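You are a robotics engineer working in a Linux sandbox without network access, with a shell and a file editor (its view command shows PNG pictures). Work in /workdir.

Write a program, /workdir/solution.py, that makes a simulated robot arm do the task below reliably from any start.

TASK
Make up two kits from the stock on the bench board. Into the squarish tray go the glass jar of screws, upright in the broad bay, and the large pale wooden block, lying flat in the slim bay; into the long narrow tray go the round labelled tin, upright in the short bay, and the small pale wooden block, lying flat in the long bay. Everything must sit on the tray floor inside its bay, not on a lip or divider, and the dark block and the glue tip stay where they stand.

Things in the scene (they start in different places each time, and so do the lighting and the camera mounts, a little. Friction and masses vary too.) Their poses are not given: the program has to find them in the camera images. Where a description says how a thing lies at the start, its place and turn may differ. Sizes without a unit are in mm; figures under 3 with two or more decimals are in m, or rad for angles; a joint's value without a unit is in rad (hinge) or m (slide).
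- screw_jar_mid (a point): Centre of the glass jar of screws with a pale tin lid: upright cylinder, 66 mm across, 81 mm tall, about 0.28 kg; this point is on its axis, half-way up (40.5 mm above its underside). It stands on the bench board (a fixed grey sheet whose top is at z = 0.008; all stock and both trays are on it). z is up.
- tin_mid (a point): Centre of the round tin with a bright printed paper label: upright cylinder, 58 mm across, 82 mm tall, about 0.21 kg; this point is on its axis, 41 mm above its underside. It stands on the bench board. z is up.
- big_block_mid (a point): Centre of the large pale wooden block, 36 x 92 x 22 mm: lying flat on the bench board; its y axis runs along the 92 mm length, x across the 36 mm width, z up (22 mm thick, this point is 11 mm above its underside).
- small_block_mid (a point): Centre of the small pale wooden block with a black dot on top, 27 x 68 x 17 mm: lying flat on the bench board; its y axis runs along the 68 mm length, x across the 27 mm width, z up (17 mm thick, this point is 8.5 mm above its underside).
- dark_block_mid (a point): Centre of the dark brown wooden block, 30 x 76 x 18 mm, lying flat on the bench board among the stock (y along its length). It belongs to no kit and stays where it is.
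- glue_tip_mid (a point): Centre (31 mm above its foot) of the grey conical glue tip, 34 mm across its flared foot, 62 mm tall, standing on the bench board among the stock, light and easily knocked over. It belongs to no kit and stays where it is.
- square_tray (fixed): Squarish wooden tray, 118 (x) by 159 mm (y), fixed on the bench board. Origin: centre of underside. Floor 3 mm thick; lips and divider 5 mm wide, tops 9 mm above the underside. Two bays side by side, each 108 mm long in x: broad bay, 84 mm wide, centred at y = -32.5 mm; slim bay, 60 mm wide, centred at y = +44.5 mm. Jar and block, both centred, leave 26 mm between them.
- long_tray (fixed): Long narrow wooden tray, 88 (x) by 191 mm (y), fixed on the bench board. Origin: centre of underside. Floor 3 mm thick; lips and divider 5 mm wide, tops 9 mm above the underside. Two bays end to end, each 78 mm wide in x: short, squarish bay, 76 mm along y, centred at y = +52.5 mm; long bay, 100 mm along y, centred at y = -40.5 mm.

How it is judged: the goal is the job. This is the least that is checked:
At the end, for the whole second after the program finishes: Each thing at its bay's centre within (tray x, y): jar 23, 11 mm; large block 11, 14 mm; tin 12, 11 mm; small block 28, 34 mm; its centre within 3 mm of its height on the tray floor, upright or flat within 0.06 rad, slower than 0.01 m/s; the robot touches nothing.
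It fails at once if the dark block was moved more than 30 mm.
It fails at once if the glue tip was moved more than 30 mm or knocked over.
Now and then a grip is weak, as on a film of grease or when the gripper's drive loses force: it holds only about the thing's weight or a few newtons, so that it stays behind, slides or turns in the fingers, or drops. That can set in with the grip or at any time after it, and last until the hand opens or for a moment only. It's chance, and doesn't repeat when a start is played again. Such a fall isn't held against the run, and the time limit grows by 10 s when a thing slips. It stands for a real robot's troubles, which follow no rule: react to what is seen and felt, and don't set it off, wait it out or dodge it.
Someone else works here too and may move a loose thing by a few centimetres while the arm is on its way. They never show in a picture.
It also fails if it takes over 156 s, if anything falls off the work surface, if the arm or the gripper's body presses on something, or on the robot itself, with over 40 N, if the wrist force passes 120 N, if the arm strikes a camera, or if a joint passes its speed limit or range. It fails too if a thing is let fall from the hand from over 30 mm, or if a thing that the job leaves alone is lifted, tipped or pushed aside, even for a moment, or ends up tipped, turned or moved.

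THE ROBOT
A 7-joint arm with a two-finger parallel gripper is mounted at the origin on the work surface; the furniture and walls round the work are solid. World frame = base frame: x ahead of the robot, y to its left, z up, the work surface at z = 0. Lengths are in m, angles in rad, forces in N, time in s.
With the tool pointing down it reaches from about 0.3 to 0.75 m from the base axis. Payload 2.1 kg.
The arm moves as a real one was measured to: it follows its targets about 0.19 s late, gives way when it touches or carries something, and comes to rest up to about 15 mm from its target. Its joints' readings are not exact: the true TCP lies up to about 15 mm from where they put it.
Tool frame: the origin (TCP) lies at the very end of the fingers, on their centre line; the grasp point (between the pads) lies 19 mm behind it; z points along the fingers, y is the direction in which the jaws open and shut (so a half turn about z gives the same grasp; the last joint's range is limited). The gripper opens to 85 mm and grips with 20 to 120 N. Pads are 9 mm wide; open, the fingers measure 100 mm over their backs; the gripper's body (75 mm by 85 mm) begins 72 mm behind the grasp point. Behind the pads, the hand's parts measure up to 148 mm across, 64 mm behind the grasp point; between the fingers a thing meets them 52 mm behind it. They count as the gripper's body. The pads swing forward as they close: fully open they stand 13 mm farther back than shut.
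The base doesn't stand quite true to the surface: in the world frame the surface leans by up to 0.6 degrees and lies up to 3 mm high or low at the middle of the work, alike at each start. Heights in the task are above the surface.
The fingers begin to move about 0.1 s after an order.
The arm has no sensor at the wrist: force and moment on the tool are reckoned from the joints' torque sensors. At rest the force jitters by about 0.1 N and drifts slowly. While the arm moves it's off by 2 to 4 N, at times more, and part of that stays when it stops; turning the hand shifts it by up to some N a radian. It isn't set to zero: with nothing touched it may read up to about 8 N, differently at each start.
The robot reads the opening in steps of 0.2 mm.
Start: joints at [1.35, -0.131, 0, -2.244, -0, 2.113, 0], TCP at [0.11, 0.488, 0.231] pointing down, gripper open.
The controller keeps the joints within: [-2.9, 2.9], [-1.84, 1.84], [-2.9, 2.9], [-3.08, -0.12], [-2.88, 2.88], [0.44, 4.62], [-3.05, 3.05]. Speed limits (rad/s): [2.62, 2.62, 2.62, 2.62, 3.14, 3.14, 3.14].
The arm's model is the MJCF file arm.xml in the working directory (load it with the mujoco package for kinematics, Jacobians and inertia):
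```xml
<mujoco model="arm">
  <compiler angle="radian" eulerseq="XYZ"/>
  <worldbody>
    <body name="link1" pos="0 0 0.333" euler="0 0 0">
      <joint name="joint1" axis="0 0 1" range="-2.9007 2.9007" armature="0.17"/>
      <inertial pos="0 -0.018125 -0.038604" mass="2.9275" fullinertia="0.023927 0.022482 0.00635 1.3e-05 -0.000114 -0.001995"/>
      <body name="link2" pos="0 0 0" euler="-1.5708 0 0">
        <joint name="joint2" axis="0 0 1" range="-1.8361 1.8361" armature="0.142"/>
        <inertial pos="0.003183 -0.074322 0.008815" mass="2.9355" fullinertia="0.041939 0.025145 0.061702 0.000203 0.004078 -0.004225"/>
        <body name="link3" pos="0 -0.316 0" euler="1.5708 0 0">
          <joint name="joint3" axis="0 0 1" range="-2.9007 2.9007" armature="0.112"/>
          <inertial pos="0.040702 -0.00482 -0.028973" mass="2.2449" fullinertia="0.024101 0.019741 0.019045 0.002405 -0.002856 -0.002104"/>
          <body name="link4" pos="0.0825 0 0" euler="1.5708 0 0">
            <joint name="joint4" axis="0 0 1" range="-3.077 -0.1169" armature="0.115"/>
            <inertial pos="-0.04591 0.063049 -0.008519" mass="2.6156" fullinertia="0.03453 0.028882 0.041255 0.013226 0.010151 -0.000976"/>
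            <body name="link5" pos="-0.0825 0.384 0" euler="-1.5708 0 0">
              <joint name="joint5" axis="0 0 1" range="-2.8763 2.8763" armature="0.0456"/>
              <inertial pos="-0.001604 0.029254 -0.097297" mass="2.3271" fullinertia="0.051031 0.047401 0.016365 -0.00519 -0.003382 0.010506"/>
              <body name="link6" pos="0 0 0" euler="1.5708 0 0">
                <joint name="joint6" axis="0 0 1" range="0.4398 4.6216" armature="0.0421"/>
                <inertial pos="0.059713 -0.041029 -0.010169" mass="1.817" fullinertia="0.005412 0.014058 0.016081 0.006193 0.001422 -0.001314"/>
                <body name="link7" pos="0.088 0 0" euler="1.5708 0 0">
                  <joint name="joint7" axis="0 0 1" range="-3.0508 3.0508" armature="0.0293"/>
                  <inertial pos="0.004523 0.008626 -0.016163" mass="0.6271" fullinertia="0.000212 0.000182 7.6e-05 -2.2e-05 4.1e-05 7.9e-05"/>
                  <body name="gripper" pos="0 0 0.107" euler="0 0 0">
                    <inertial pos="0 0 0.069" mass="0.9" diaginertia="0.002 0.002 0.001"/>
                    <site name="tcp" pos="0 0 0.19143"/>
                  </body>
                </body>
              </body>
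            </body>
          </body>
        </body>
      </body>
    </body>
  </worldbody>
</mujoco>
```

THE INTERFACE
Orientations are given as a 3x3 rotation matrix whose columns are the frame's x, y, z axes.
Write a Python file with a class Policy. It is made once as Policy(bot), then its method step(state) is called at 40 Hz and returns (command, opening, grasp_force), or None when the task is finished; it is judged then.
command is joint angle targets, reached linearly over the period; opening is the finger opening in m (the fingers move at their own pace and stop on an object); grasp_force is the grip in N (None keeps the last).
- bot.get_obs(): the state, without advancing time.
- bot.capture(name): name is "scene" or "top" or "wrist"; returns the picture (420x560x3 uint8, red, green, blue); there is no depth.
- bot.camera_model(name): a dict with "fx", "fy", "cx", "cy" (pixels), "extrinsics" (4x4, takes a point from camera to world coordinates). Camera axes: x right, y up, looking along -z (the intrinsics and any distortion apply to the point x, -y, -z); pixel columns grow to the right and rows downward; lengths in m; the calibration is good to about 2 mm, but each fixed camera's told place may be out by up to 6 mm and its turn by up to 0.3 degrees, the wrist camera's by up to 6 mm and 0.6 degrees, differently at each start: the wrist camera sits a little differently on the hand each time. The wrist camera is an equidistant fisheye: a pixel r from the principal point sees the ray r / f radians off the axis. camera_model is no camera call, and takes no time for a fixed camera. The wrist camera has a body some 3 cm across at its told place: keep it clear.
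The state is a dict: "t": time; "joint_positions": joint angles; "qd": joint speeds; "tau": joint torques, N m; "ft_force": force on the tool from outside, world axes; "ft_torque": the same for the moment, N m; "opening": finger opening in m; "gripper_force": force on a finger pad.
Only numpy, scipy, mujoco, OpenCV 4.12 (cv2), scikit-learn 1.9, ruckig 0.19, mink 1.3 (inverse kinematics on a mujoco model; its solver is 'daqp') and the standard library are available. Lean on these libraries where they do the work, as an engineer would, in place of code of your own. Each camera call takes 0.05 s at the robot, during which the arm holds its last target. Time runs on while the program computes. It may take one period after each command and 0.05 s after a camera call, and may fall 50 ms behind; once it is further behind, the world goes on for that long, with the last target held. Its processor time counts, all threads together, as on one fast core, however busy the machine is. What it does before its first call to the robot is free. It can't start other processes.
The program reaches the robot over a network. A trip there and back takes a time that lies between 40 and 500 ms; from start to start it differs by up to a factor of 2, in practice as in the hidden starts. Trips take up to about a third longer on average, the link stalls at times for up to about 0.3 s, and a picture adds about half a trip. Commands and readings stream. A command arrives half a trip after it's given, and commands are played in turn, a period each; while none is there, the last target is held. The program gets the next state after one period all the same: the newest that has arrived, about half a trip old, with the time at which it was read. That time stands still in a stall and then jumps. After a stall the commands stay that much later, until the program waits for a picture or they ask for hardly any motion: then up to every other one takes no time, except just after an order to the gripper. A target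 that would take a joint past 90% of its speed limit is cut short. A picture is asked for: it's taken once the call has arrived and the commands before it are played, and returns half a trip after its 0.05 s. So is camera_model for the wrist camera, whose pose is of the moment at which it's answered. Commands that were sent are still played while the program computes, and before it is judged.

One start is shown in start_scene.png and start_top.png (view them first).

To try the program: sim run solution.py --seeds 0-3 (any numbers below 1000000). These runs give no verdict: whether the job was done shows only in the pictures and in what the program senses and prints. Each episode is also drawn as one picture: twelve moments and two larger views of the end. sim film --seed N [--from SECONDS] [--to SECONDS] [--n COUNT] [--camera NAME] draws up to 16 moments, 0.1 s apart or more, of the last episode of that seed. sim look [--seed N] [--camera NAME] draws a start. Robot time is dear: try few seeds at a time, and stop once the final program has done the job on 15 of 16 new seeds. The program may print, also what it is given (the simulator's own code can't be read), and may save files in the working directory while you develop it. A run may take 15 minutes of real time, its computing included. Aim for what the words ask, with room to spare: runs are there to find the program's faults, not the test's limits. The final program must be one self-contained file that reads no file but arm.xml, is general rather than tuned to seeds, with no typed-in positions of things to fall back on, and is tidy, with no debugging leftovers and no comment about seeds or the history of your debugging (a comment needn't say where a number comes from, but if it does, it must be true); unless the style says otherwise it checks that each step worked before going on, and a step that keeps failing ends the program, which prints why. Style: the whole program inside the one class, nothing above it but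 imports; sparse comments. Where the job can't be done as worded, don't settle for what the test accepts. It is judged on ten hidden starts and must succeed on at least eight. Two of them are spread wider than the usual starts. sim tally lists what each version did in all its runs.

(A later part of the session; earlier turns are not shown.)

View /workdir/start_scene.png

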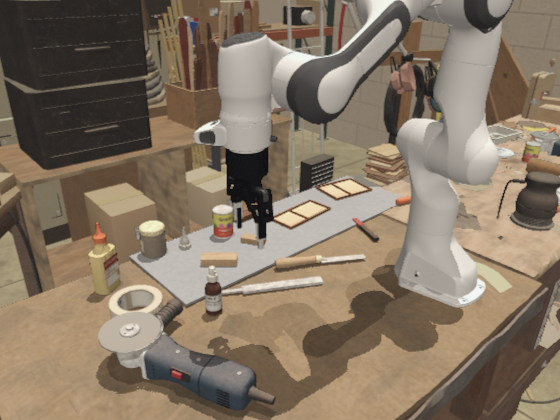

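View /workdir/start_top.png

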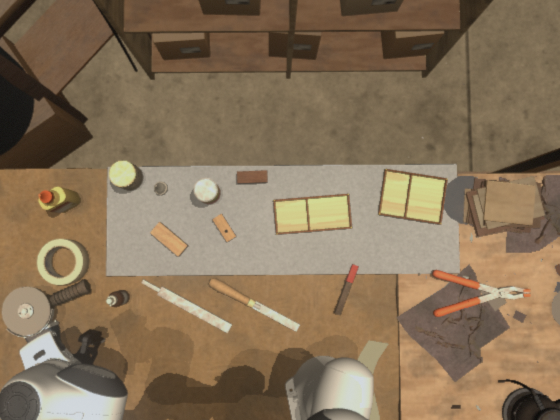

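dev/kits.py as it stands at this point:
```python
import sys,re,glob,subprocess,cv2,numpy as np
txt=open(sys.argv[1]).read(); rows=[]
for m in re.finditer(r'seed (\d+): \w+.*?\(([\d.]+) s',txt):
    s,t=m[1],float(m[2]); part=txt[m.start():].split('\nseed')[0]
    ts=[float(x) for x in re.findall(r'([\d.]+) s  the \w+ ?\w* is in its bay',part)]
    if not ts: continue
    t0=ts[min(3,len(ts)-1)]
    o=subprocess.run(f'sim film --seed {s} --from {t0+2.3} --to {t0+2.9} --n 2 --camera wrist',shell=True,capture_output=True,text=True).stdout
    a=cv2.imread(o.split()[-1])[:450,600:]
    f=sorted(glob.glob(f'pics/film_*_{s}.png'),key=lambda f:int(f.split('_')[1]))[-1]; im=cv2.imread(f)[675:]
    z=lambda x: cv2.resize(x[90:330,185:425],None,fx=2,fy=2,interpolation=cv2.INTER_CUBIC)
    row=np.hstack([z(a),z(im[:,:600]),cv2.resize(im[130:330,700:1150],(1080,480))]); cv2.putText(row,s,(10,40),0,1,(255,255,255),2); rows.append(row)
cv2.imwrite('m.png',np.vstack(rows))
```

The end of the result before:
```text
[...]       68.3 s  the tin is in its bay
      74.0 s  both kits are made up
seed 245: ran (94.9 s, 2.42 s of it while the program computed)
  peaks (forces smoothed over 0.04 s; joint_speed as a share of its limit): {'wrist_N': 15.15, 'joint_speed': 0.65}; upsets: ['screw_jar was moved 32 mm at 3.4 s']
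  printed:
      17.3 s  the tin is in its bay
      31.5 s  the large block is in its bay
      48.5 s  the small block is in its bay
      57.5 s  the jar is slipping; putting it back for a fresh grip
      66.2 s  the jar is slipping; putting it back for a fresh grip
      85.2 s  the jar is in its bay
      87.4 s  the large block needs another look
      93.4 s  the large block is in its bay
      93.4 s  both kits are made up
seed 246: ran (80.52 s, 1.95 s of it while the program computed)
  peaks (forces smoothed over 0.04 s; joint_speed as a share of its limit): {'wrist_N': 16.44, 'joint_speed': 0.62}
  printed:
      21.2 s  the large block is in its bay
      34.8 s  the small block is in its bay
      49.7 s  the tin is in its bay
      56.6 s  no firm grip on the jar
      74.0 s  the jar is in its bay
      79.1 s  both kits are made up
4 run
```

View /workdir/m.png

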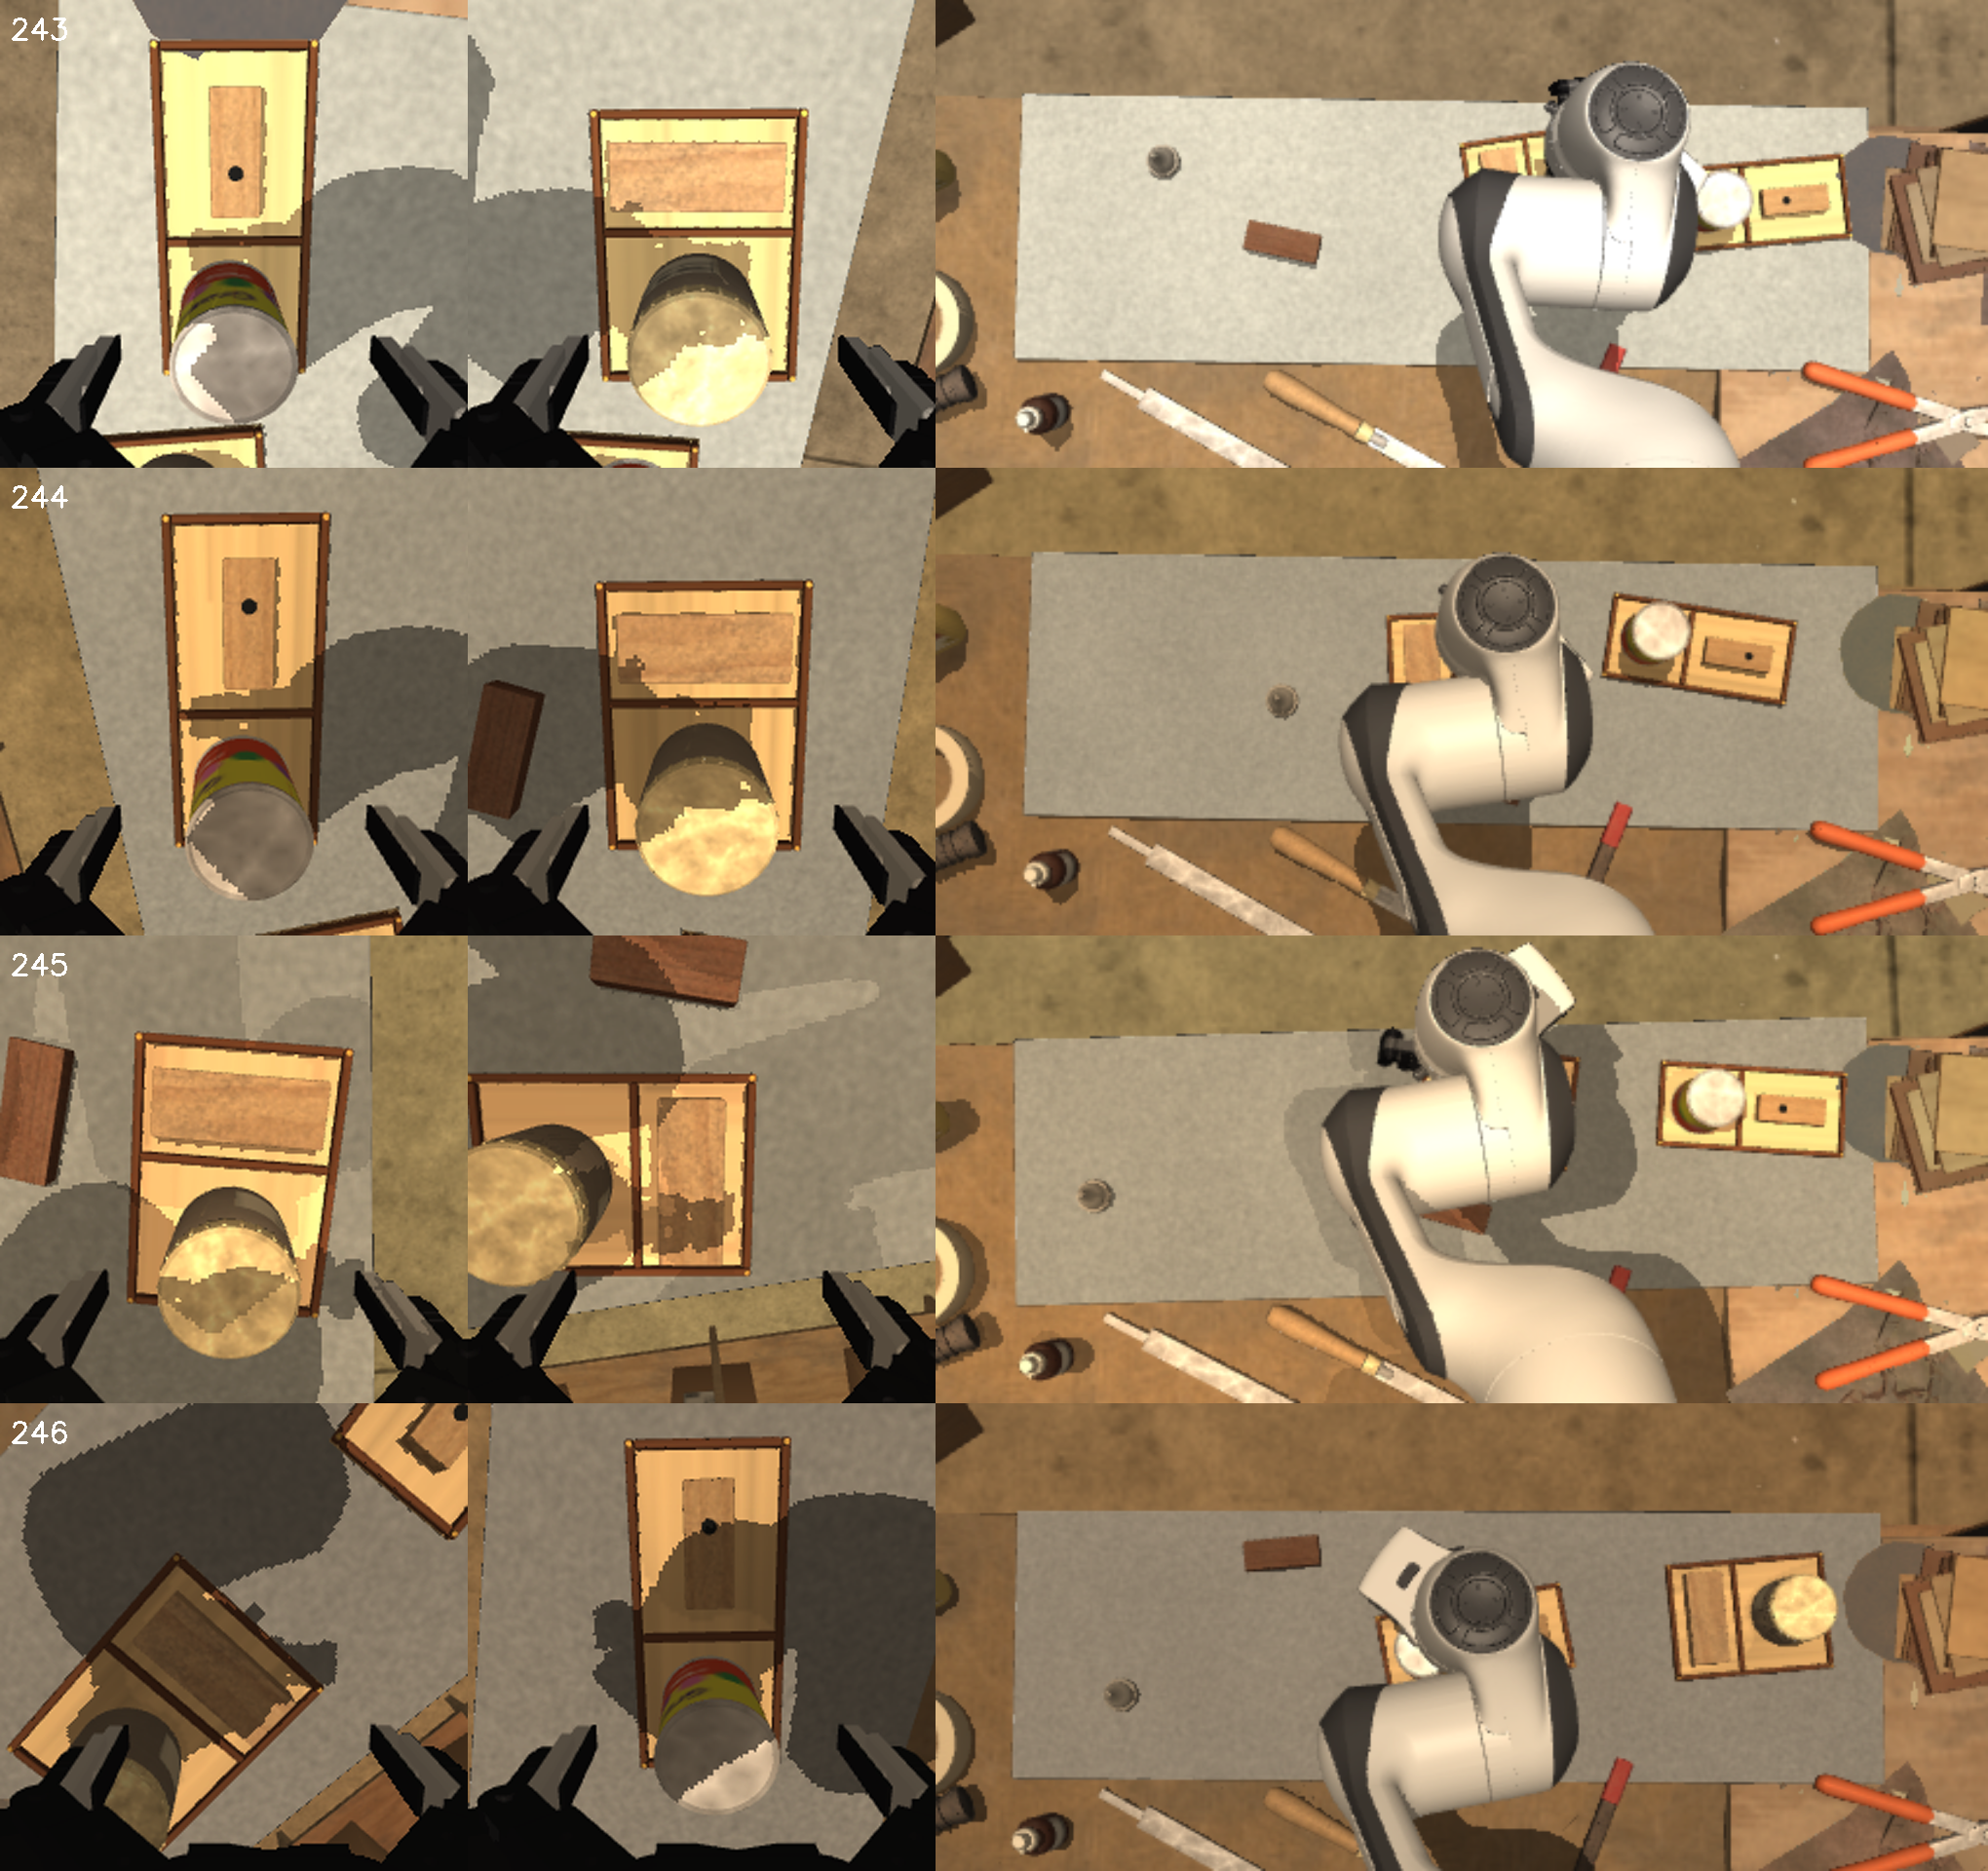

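```bash
cd /workdir && f=$(sim film --seed 245 --from 55.3 --to 57.4 --n 4 --camera wrist | awk '{print $NF}'); g=$(sim film --seed 242 --from 40.9 --to 43 --n 4 --camera wrist | awk '{print $NF}'); python - $f $g <<'E'
import sys,cv2,numpy as np
R=[]
for f in sys.argv[1:]:
    im=cv2.imread(f); R.append(np.hstack([cv2.resize(im[450*(i//2)+160:450*(i//2)+360,600*(i%2)+210:600*(i%2)+410],None,fx=2.4,fy=2.4) for i in range(4)]))
cv2.imwrite('m2.png',np.vstack(R))
E
sim run solution.py --seeds 247-251 2>&1 | tee dev/final_j.txt | grep -v drawn; python dev/kits.py dev/final_j.txt
```

View /workdir/m2.png

View /workdir/m.png

```text
seed 247: ran (84.67 s, 2.08 s of it while the program computed)
  peaks (forces smoothed over 0.04 s; joint_speed as a share of its limit): {'wrist_N': 14.9, 'joint_speed': 0.6}
  printed:
      16.4 s  the large block is in its bay
      33.2 s  the small block is in its bay
      50.4 s  the jar is in its bay
      66.3 s  the tin is in its bay
      72.4 s  the jar needs another look
      82.7 s  the jar is in its bay
      83.2 s  both kits are made up
seed 248: ran (81.55 s, 1.56 s of it while the program computed)
  peaks (forces smoothed over 0.04 s; joint_speed as a share of its limit): {'wrist_N': 15.12, 'joint_speed': 0.53}
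  printed:
      18.8 s  the small block is in its bay
      34.9 s  the tin is in its bay
      52.7 s  the large block is in its bay
      74.0 s  the jar is in its bay
      80.1 s  both kits are made up
seed 249: ran (82.78 s, 1.48 s of it while the program computed)
  peaks (forces smoothed over 0.04 s; joint_speed as a share of its limit): {'wrist_N': 13.44, 'joint_speed': 0.65}
  printed:
      15.6 s  the large block is in its bay
      33.4 s  the small block is in its bay
      51.7 s  the jar is in its bay
      59.7 s  the tin slipped out
      75.3 s  the tin is in its bay
      81.3 s  both kits are made up
seed 250: ran (72.43 s, 1.53 s of it while the program computed)
  peaks (forces smoothed over 0.04 s; joint_speed as a share of its limit): {'wrist_N': 18.4, 'joint_speed': 0.62}
  printed:
      16.7 s  the large block is in its bay
      31.6 s  the small block is in its bay
      48.7 s  the jar is in its bay
      64.9 s  the tin is in its bay
      71.0 s  both kits are made up
seed 251: ran (80.71 s, 1.52 s of it while the program computed)
  peaks (forces smoothed over 0.04 s; joint_speed as a share of its limit): {'wrist_N': 14.77, 'joint_speed': 0.57}; upsets: ['screw_jar was moved 26 mm at 3.5 s']
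  printed:
       8.8 s  no firm grip on the large block
      20.2 s  the large block is in its bay
      37.2 s  the small block is in its bay
      55.7 s  the jar is in its bay
      73.5 s  the tin is in its bay
      79.2 s  both kits are made up
5 run
```

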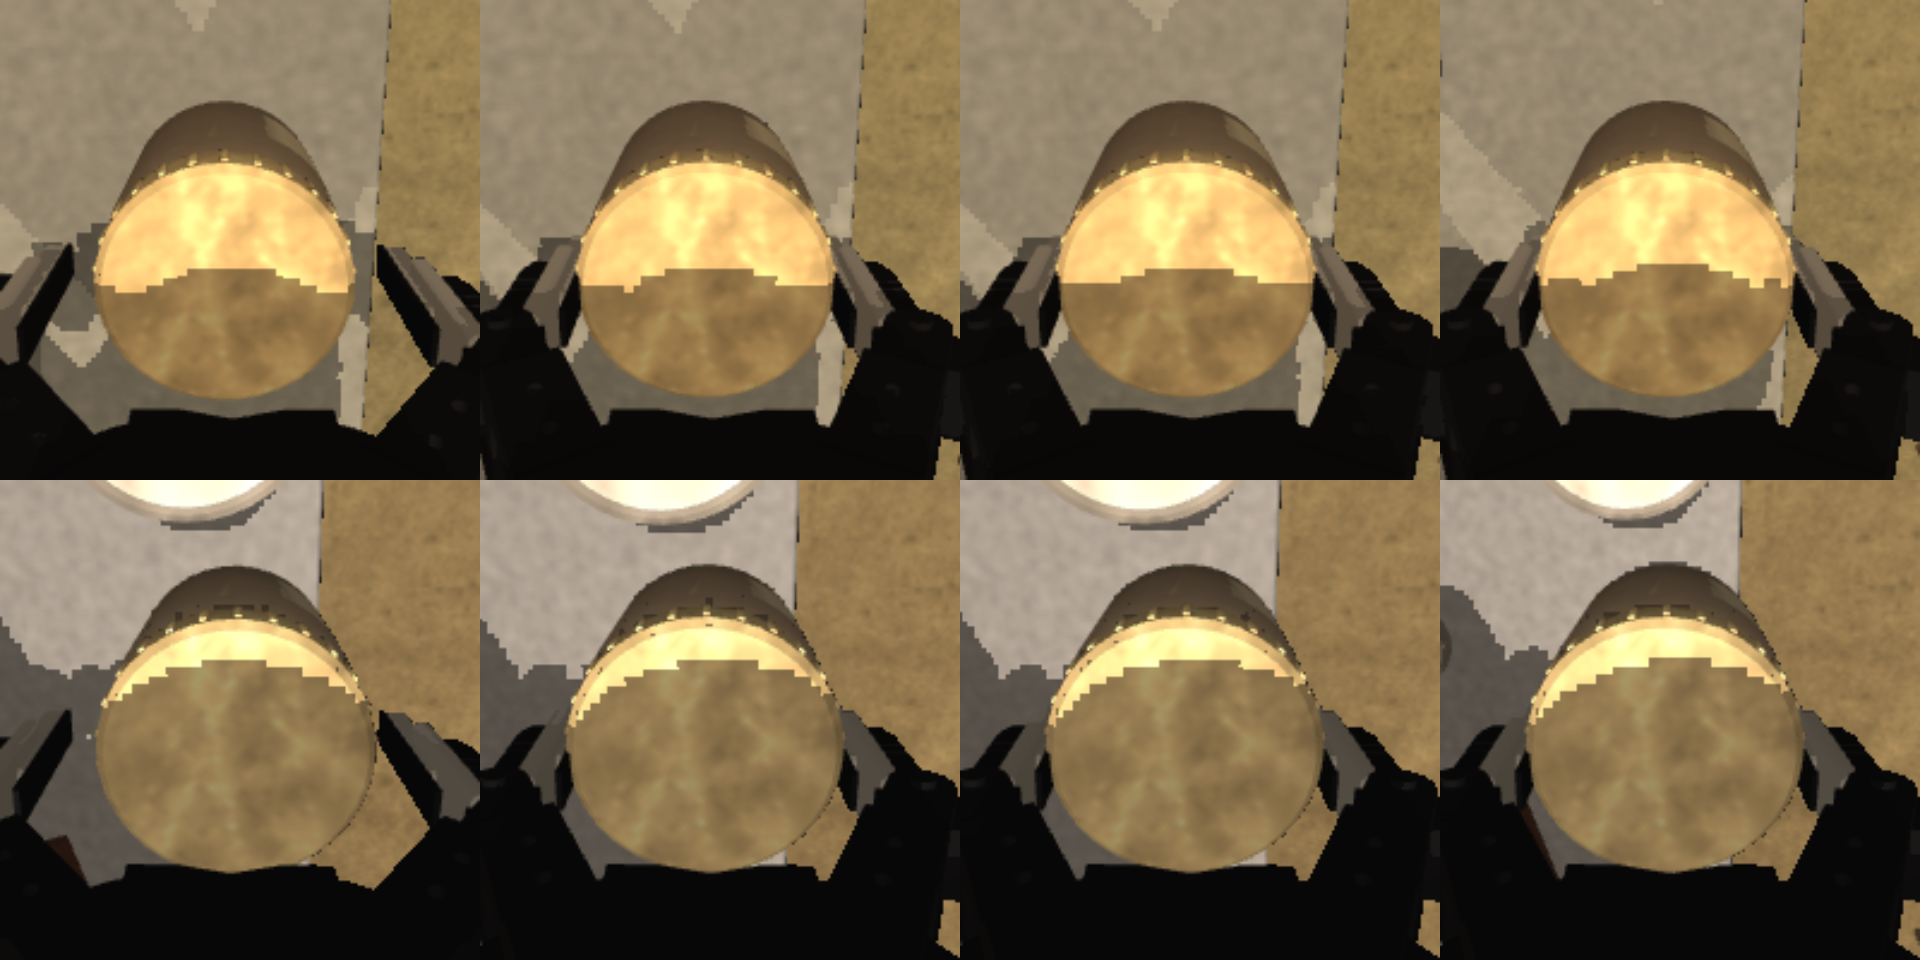

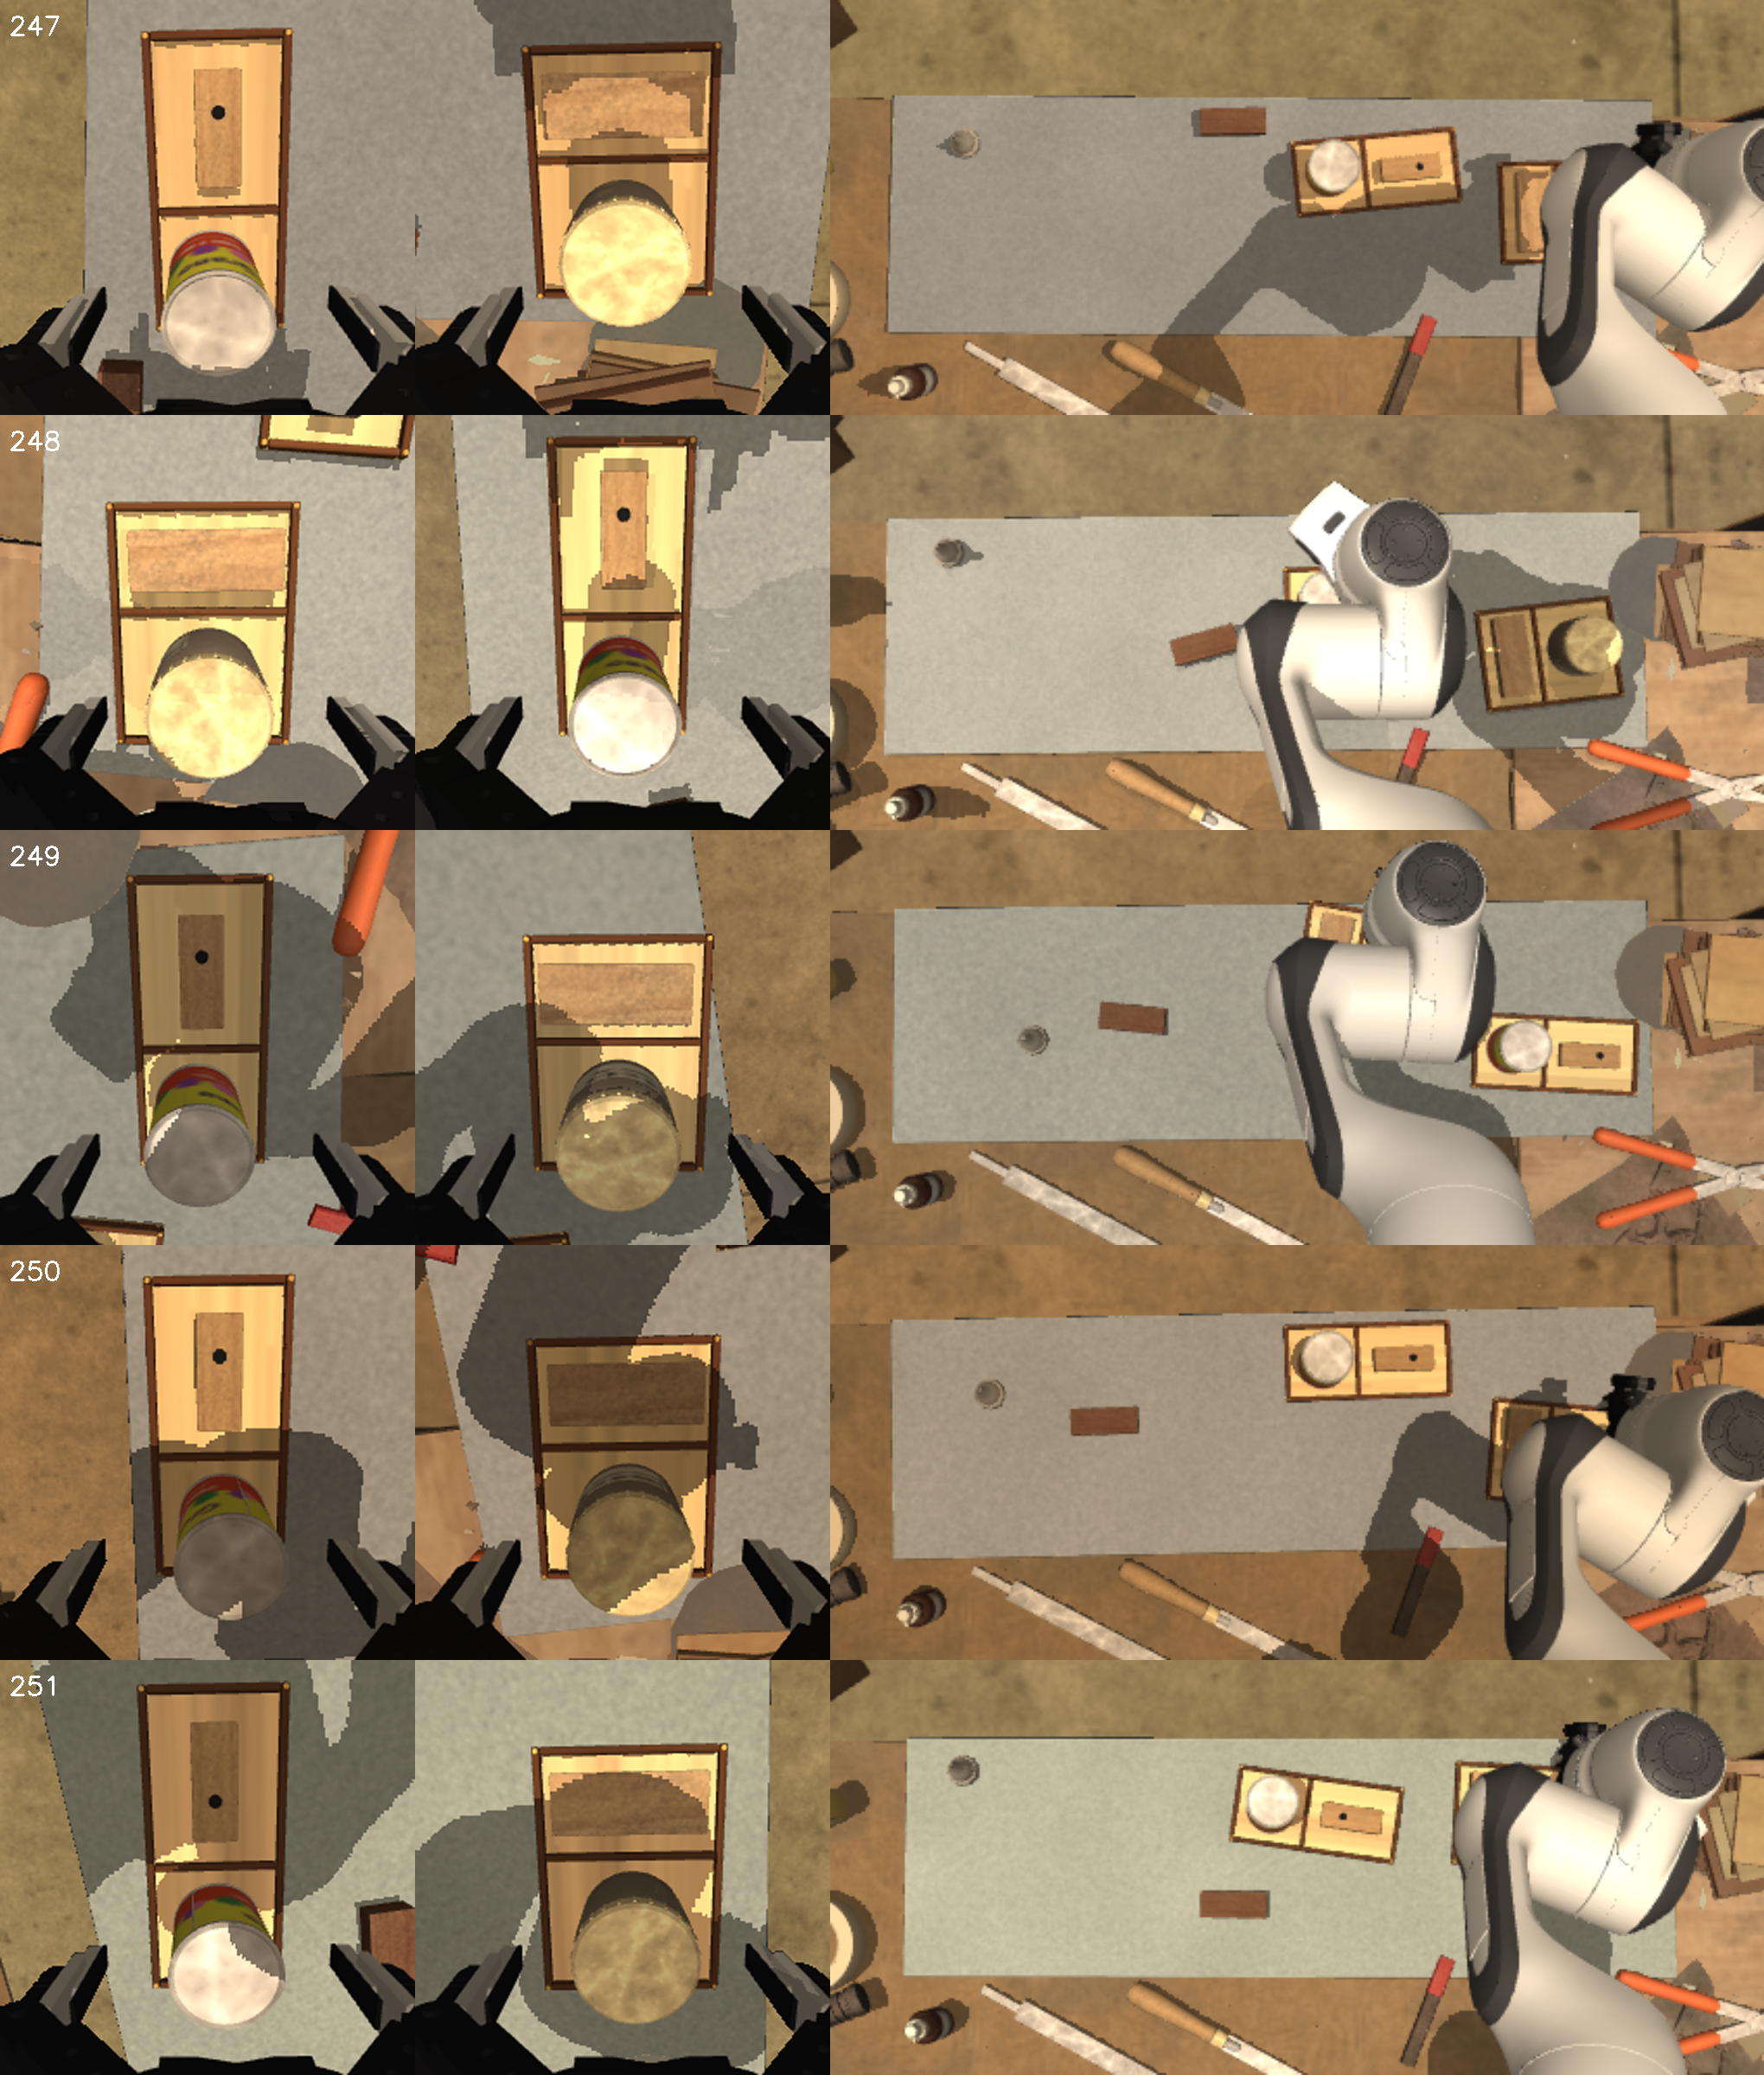

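```bash
cd /workdir && sim run solution.py --seeds 252-255 2>&1 | tee dev/final_k.txt | grep -v drawn; python dev/kits.py dev/final_k.txt; sim tally; md5sum solution.py
```

View /workdir/m.png

```text
seed 252: ran (79.88 s, 1.97 s of it while the program computed)
  peaks (forces smoothed over 0.04 s; joint_speed as a share of its limit): {'wrist_N': 14.92, 'joint_speed': 0.57}
  printed:
      19.0 s  the large block is in its bay
      34.5 s  the tin is in its bay
      53.9 s  the jar is in its bay
      71.0 s  the small block is in its bay
      78.4 s  both kits are made up
seed 253: ran (82.45 s, 1.77 s of it while the program computed)
  peaks (forces smoothed over 0.04 s; joint_speed as a share of its limit): {'wrist_N': 14.23, 'joint_speed': 0.55}; upsets: ['screw_jar was moved 15 mm at 4.0 s']
  printed:
      23.7 s  the large block is in its bay
      40.4 s  the small block is in its bay
      58.1 s  the jar is in its bay
      74.8 s  the tin is in its bay
      81.0 s  both kits are made up
seed 254: ran (79.92 s, 1.96 s of it while the program computed)
  peaks (forces smoothed over 0.04 s; joint_speed as a share of its limit): {'wrist_N': 14.83, 'joint_speed': 0.65}
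  printed:
      19.4 s  the large block is in its bay
      36.7 s  the small block is in its bay
      56.1 s  the jar is in its bay
      72.4 s  the tin is in its bay
      78.5 s  both kits are made up
seed 255: ran (78.71 s, 2.33 s of it while the program computed)
  peaks (forces smoothed over 0.04 s; joint_speed as a share of its limit): {'wrist_N': 13.62, 'joint_speed': 0.65}; upsets: ['screw_jar was moved 26 mm at 3.5 s']
  printed:
      17.1 s  the large block is in its bay
      35.2 s  the small block is in its bay
      52.8 s  the jar is in its bay
      66.1 s  the tin has shifted in the fingers
      70.8 s  the tin is in its bay
      77.1 s  both kits are made up
4 run
versions 1-11: 41 runs
version 12, solution.py: 4 runs, on seeds 210-213; peak wrist force 15 N, highest fall 1 mm, largest shift of a thing to be left alone 0 mm
version 13, debug.py: 1 runs, on seeds 210; peak wrist force 13 N, highest fall 0 mm, largest shift of a thing to be left alone 0 mm
version 14, debug.py: 1 runs, on seeds 210; peak wrist force 13 N, highest fall 1 mm, largest shift of a thing to be left alone 0 mm
version 15, debug.py: 1 runs, on seeds 210; peak wrist force 14 N, highest fall 0 mm, largest shift of a thing to be left alone 0 mm
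version 16, debug.py: 1 runs, on seeds 210; peak wrist force 14 N, highest fall 0 mm, largest shift of a thing to be left alone 0 mm
version 17, solution.py: 8 runs, on seeds 220-227; peak wrist force 16 N, highest fall 0 mm, largest shift of a thing to be left alone 0 mm
version 18, debug.py: 1 runs, on seeds 226; peak wrist force 16 N, highest fall 0 mm, largest shift of a thing to be left alone 0 mm
version 19, debug.py: 1 runs, on seeds 226; peak wrist force 13 N, highest fall 0 mm, largest shift of a thing to be left alone 0 mm
version 20, debug.py: 1 runs, on seeds 226; peak wrist force 13 N, highest fall 0 mm, largest shift of a thing to be left alone 0 mm
version 21, solution.py: 8 runs, on seeds 230-237; peak wrist force 16 N, highest fall 0 mm, largest shift of a thing to be left alone 0 mm
version 22, debug.py: 1 runs, on seeds 236; peak wrist force 4 N, highest fall 0 mm, largest shift of a thing to be left alone 0 mm
version 23, solution.py as it stands: 17 runs, on seeds 236,240-255; peak wrist force 18 N, highest fall 0 mm, largest shift of a thing to be left alone 0 mm
fb982e7ca496ecc7ec2cfed94f0bb6d8  solution.py
```

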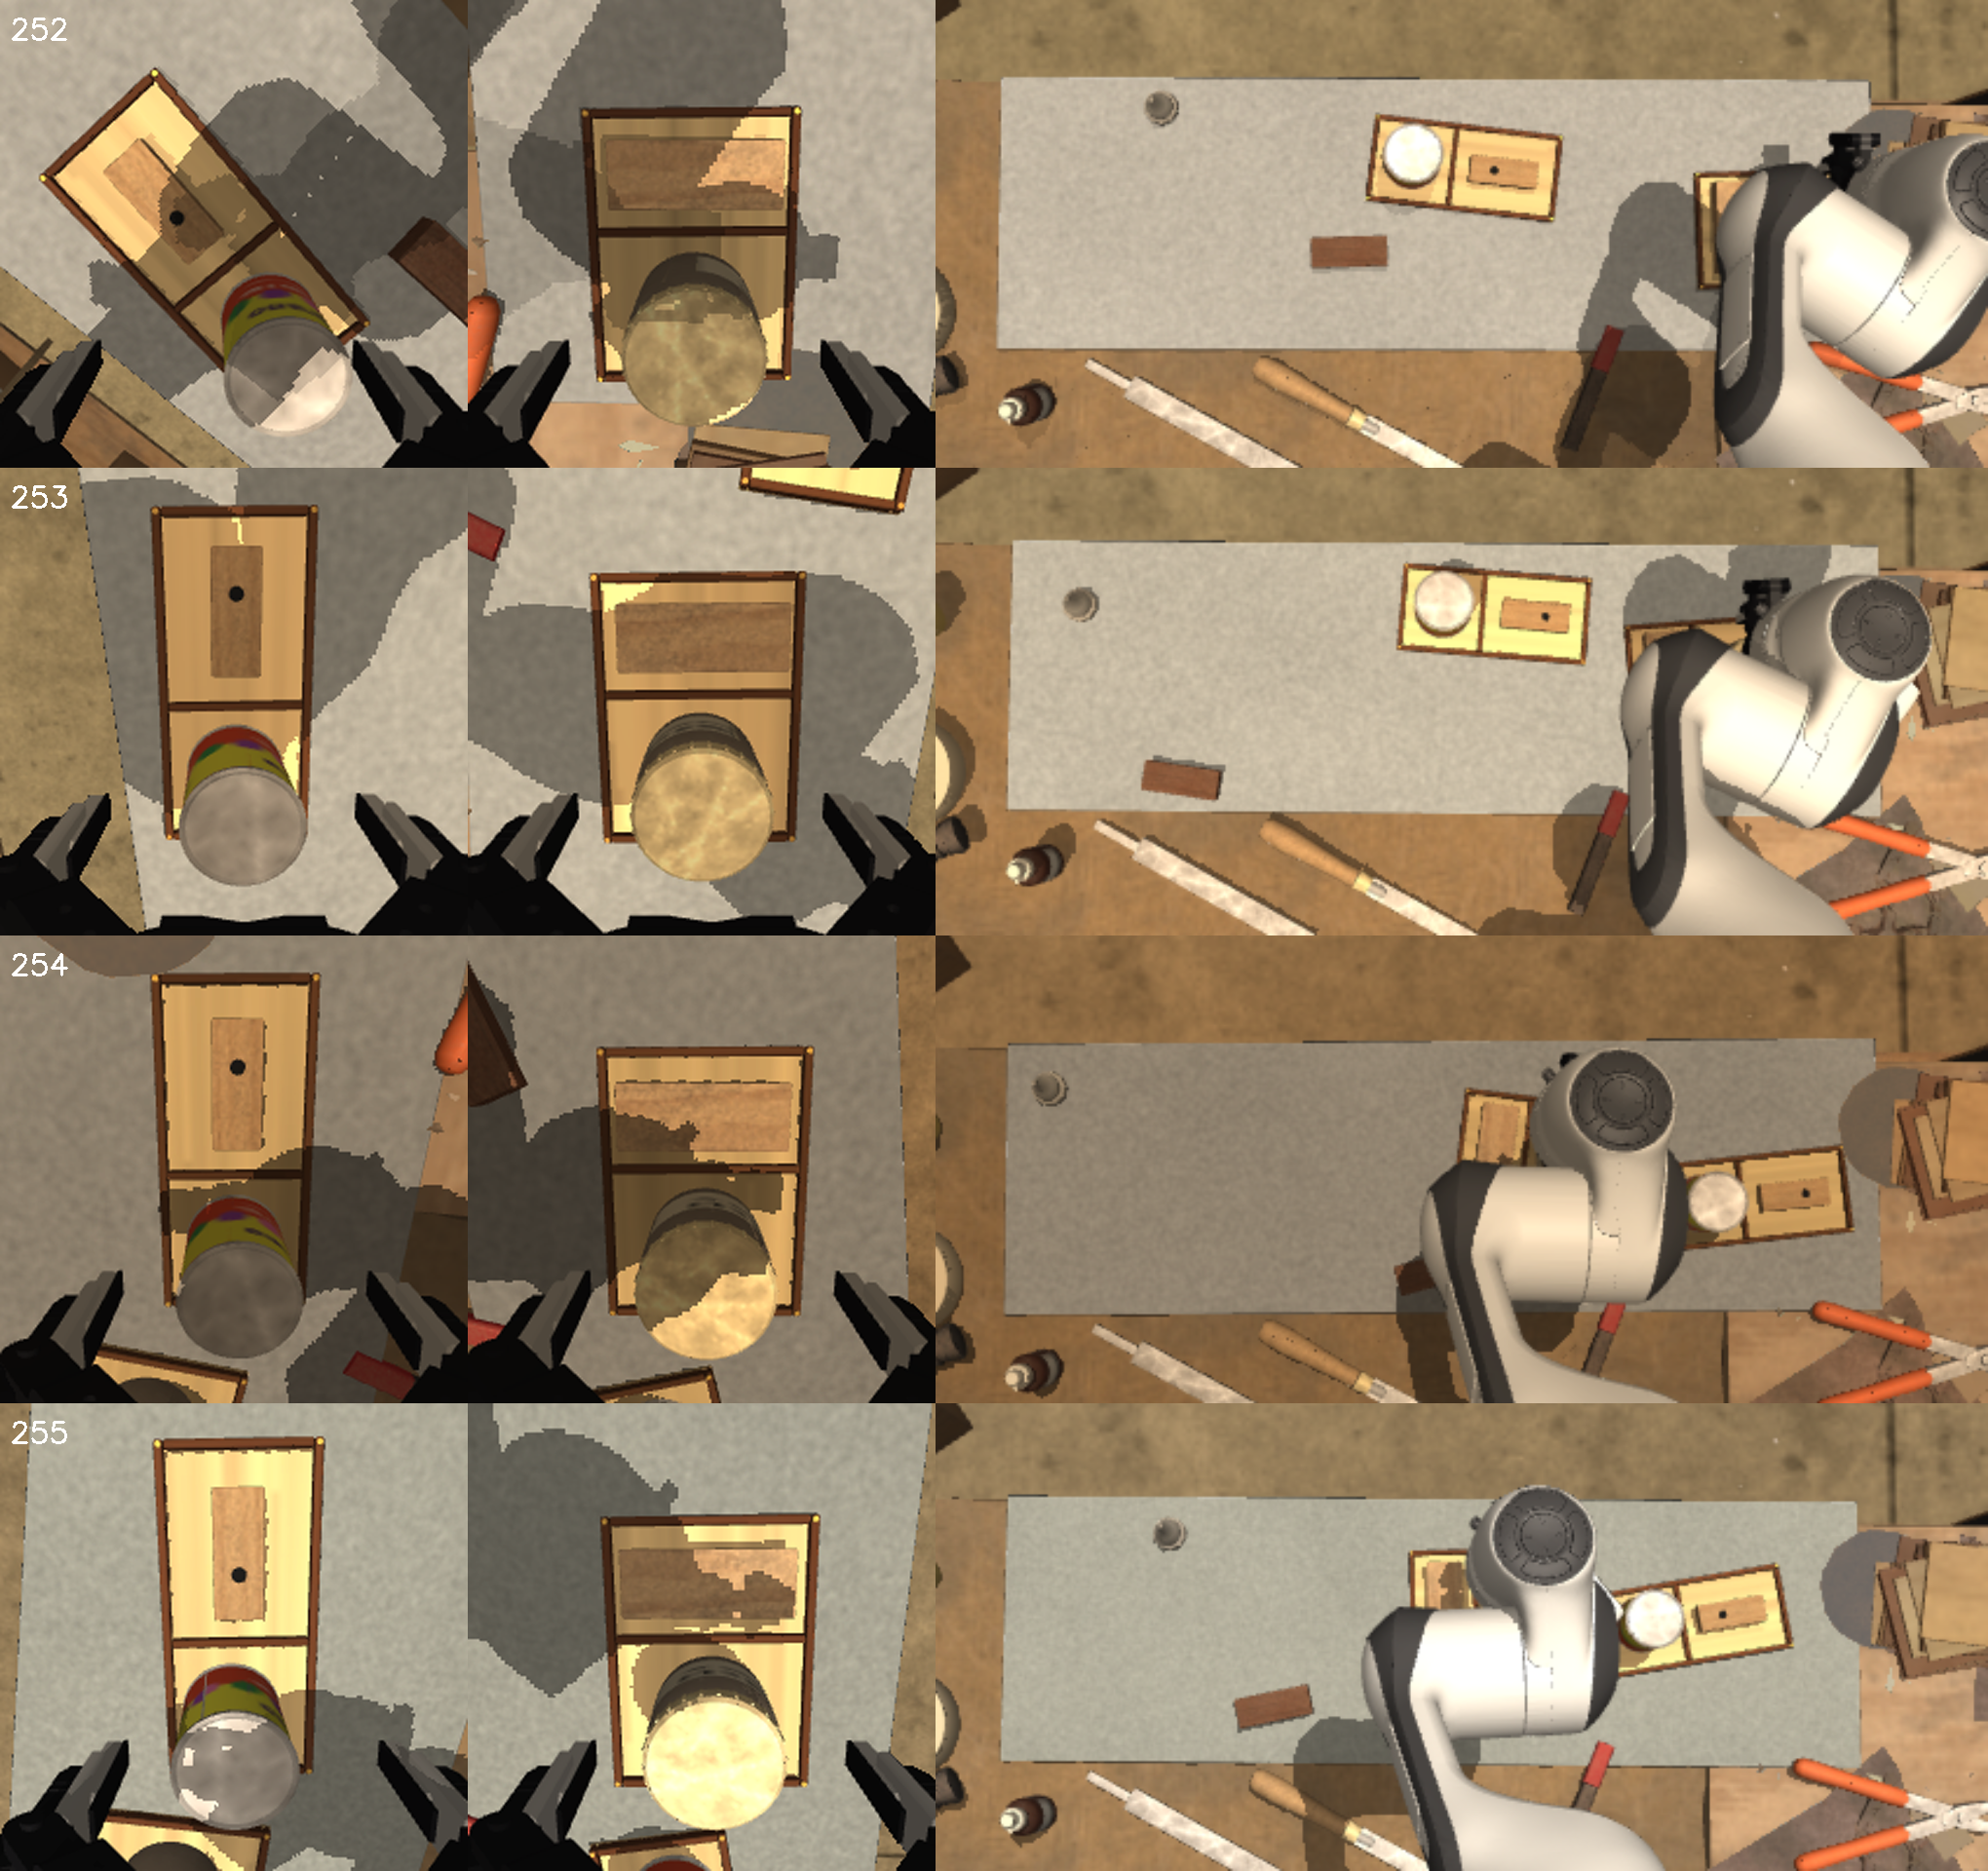

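```bash
cd /workdir && rm -rf debug.py probe.py m.png m2.png __pycache__; ls; grep -c "seed" solution.py; head -17 solution.py; md5sum solution.py
```

```text
arm.xml
dev
pics
solution.py
start_scene.png
start_top.png
0
from collections import Counter, deque
from itertools import product
from types import SimpleNamespace

import cv2
import mujoco
import numpy as np
from ruckig import InputParameter, Ruckig, Trajectory
from scipy.ndimage import gaussian_filter1d
from scipy.optimize import least_squares
from scipy.sparse.csgraph import dijkstra
from scipy.spatial import cKDTree
from scipy.spatial.transform import Rotation


class Policy:
    """Maps the board from above, then picks and places by the wrist camera.
fb982e7ca496ecc7ec2cfed94f0bb6d8  solution.py
```

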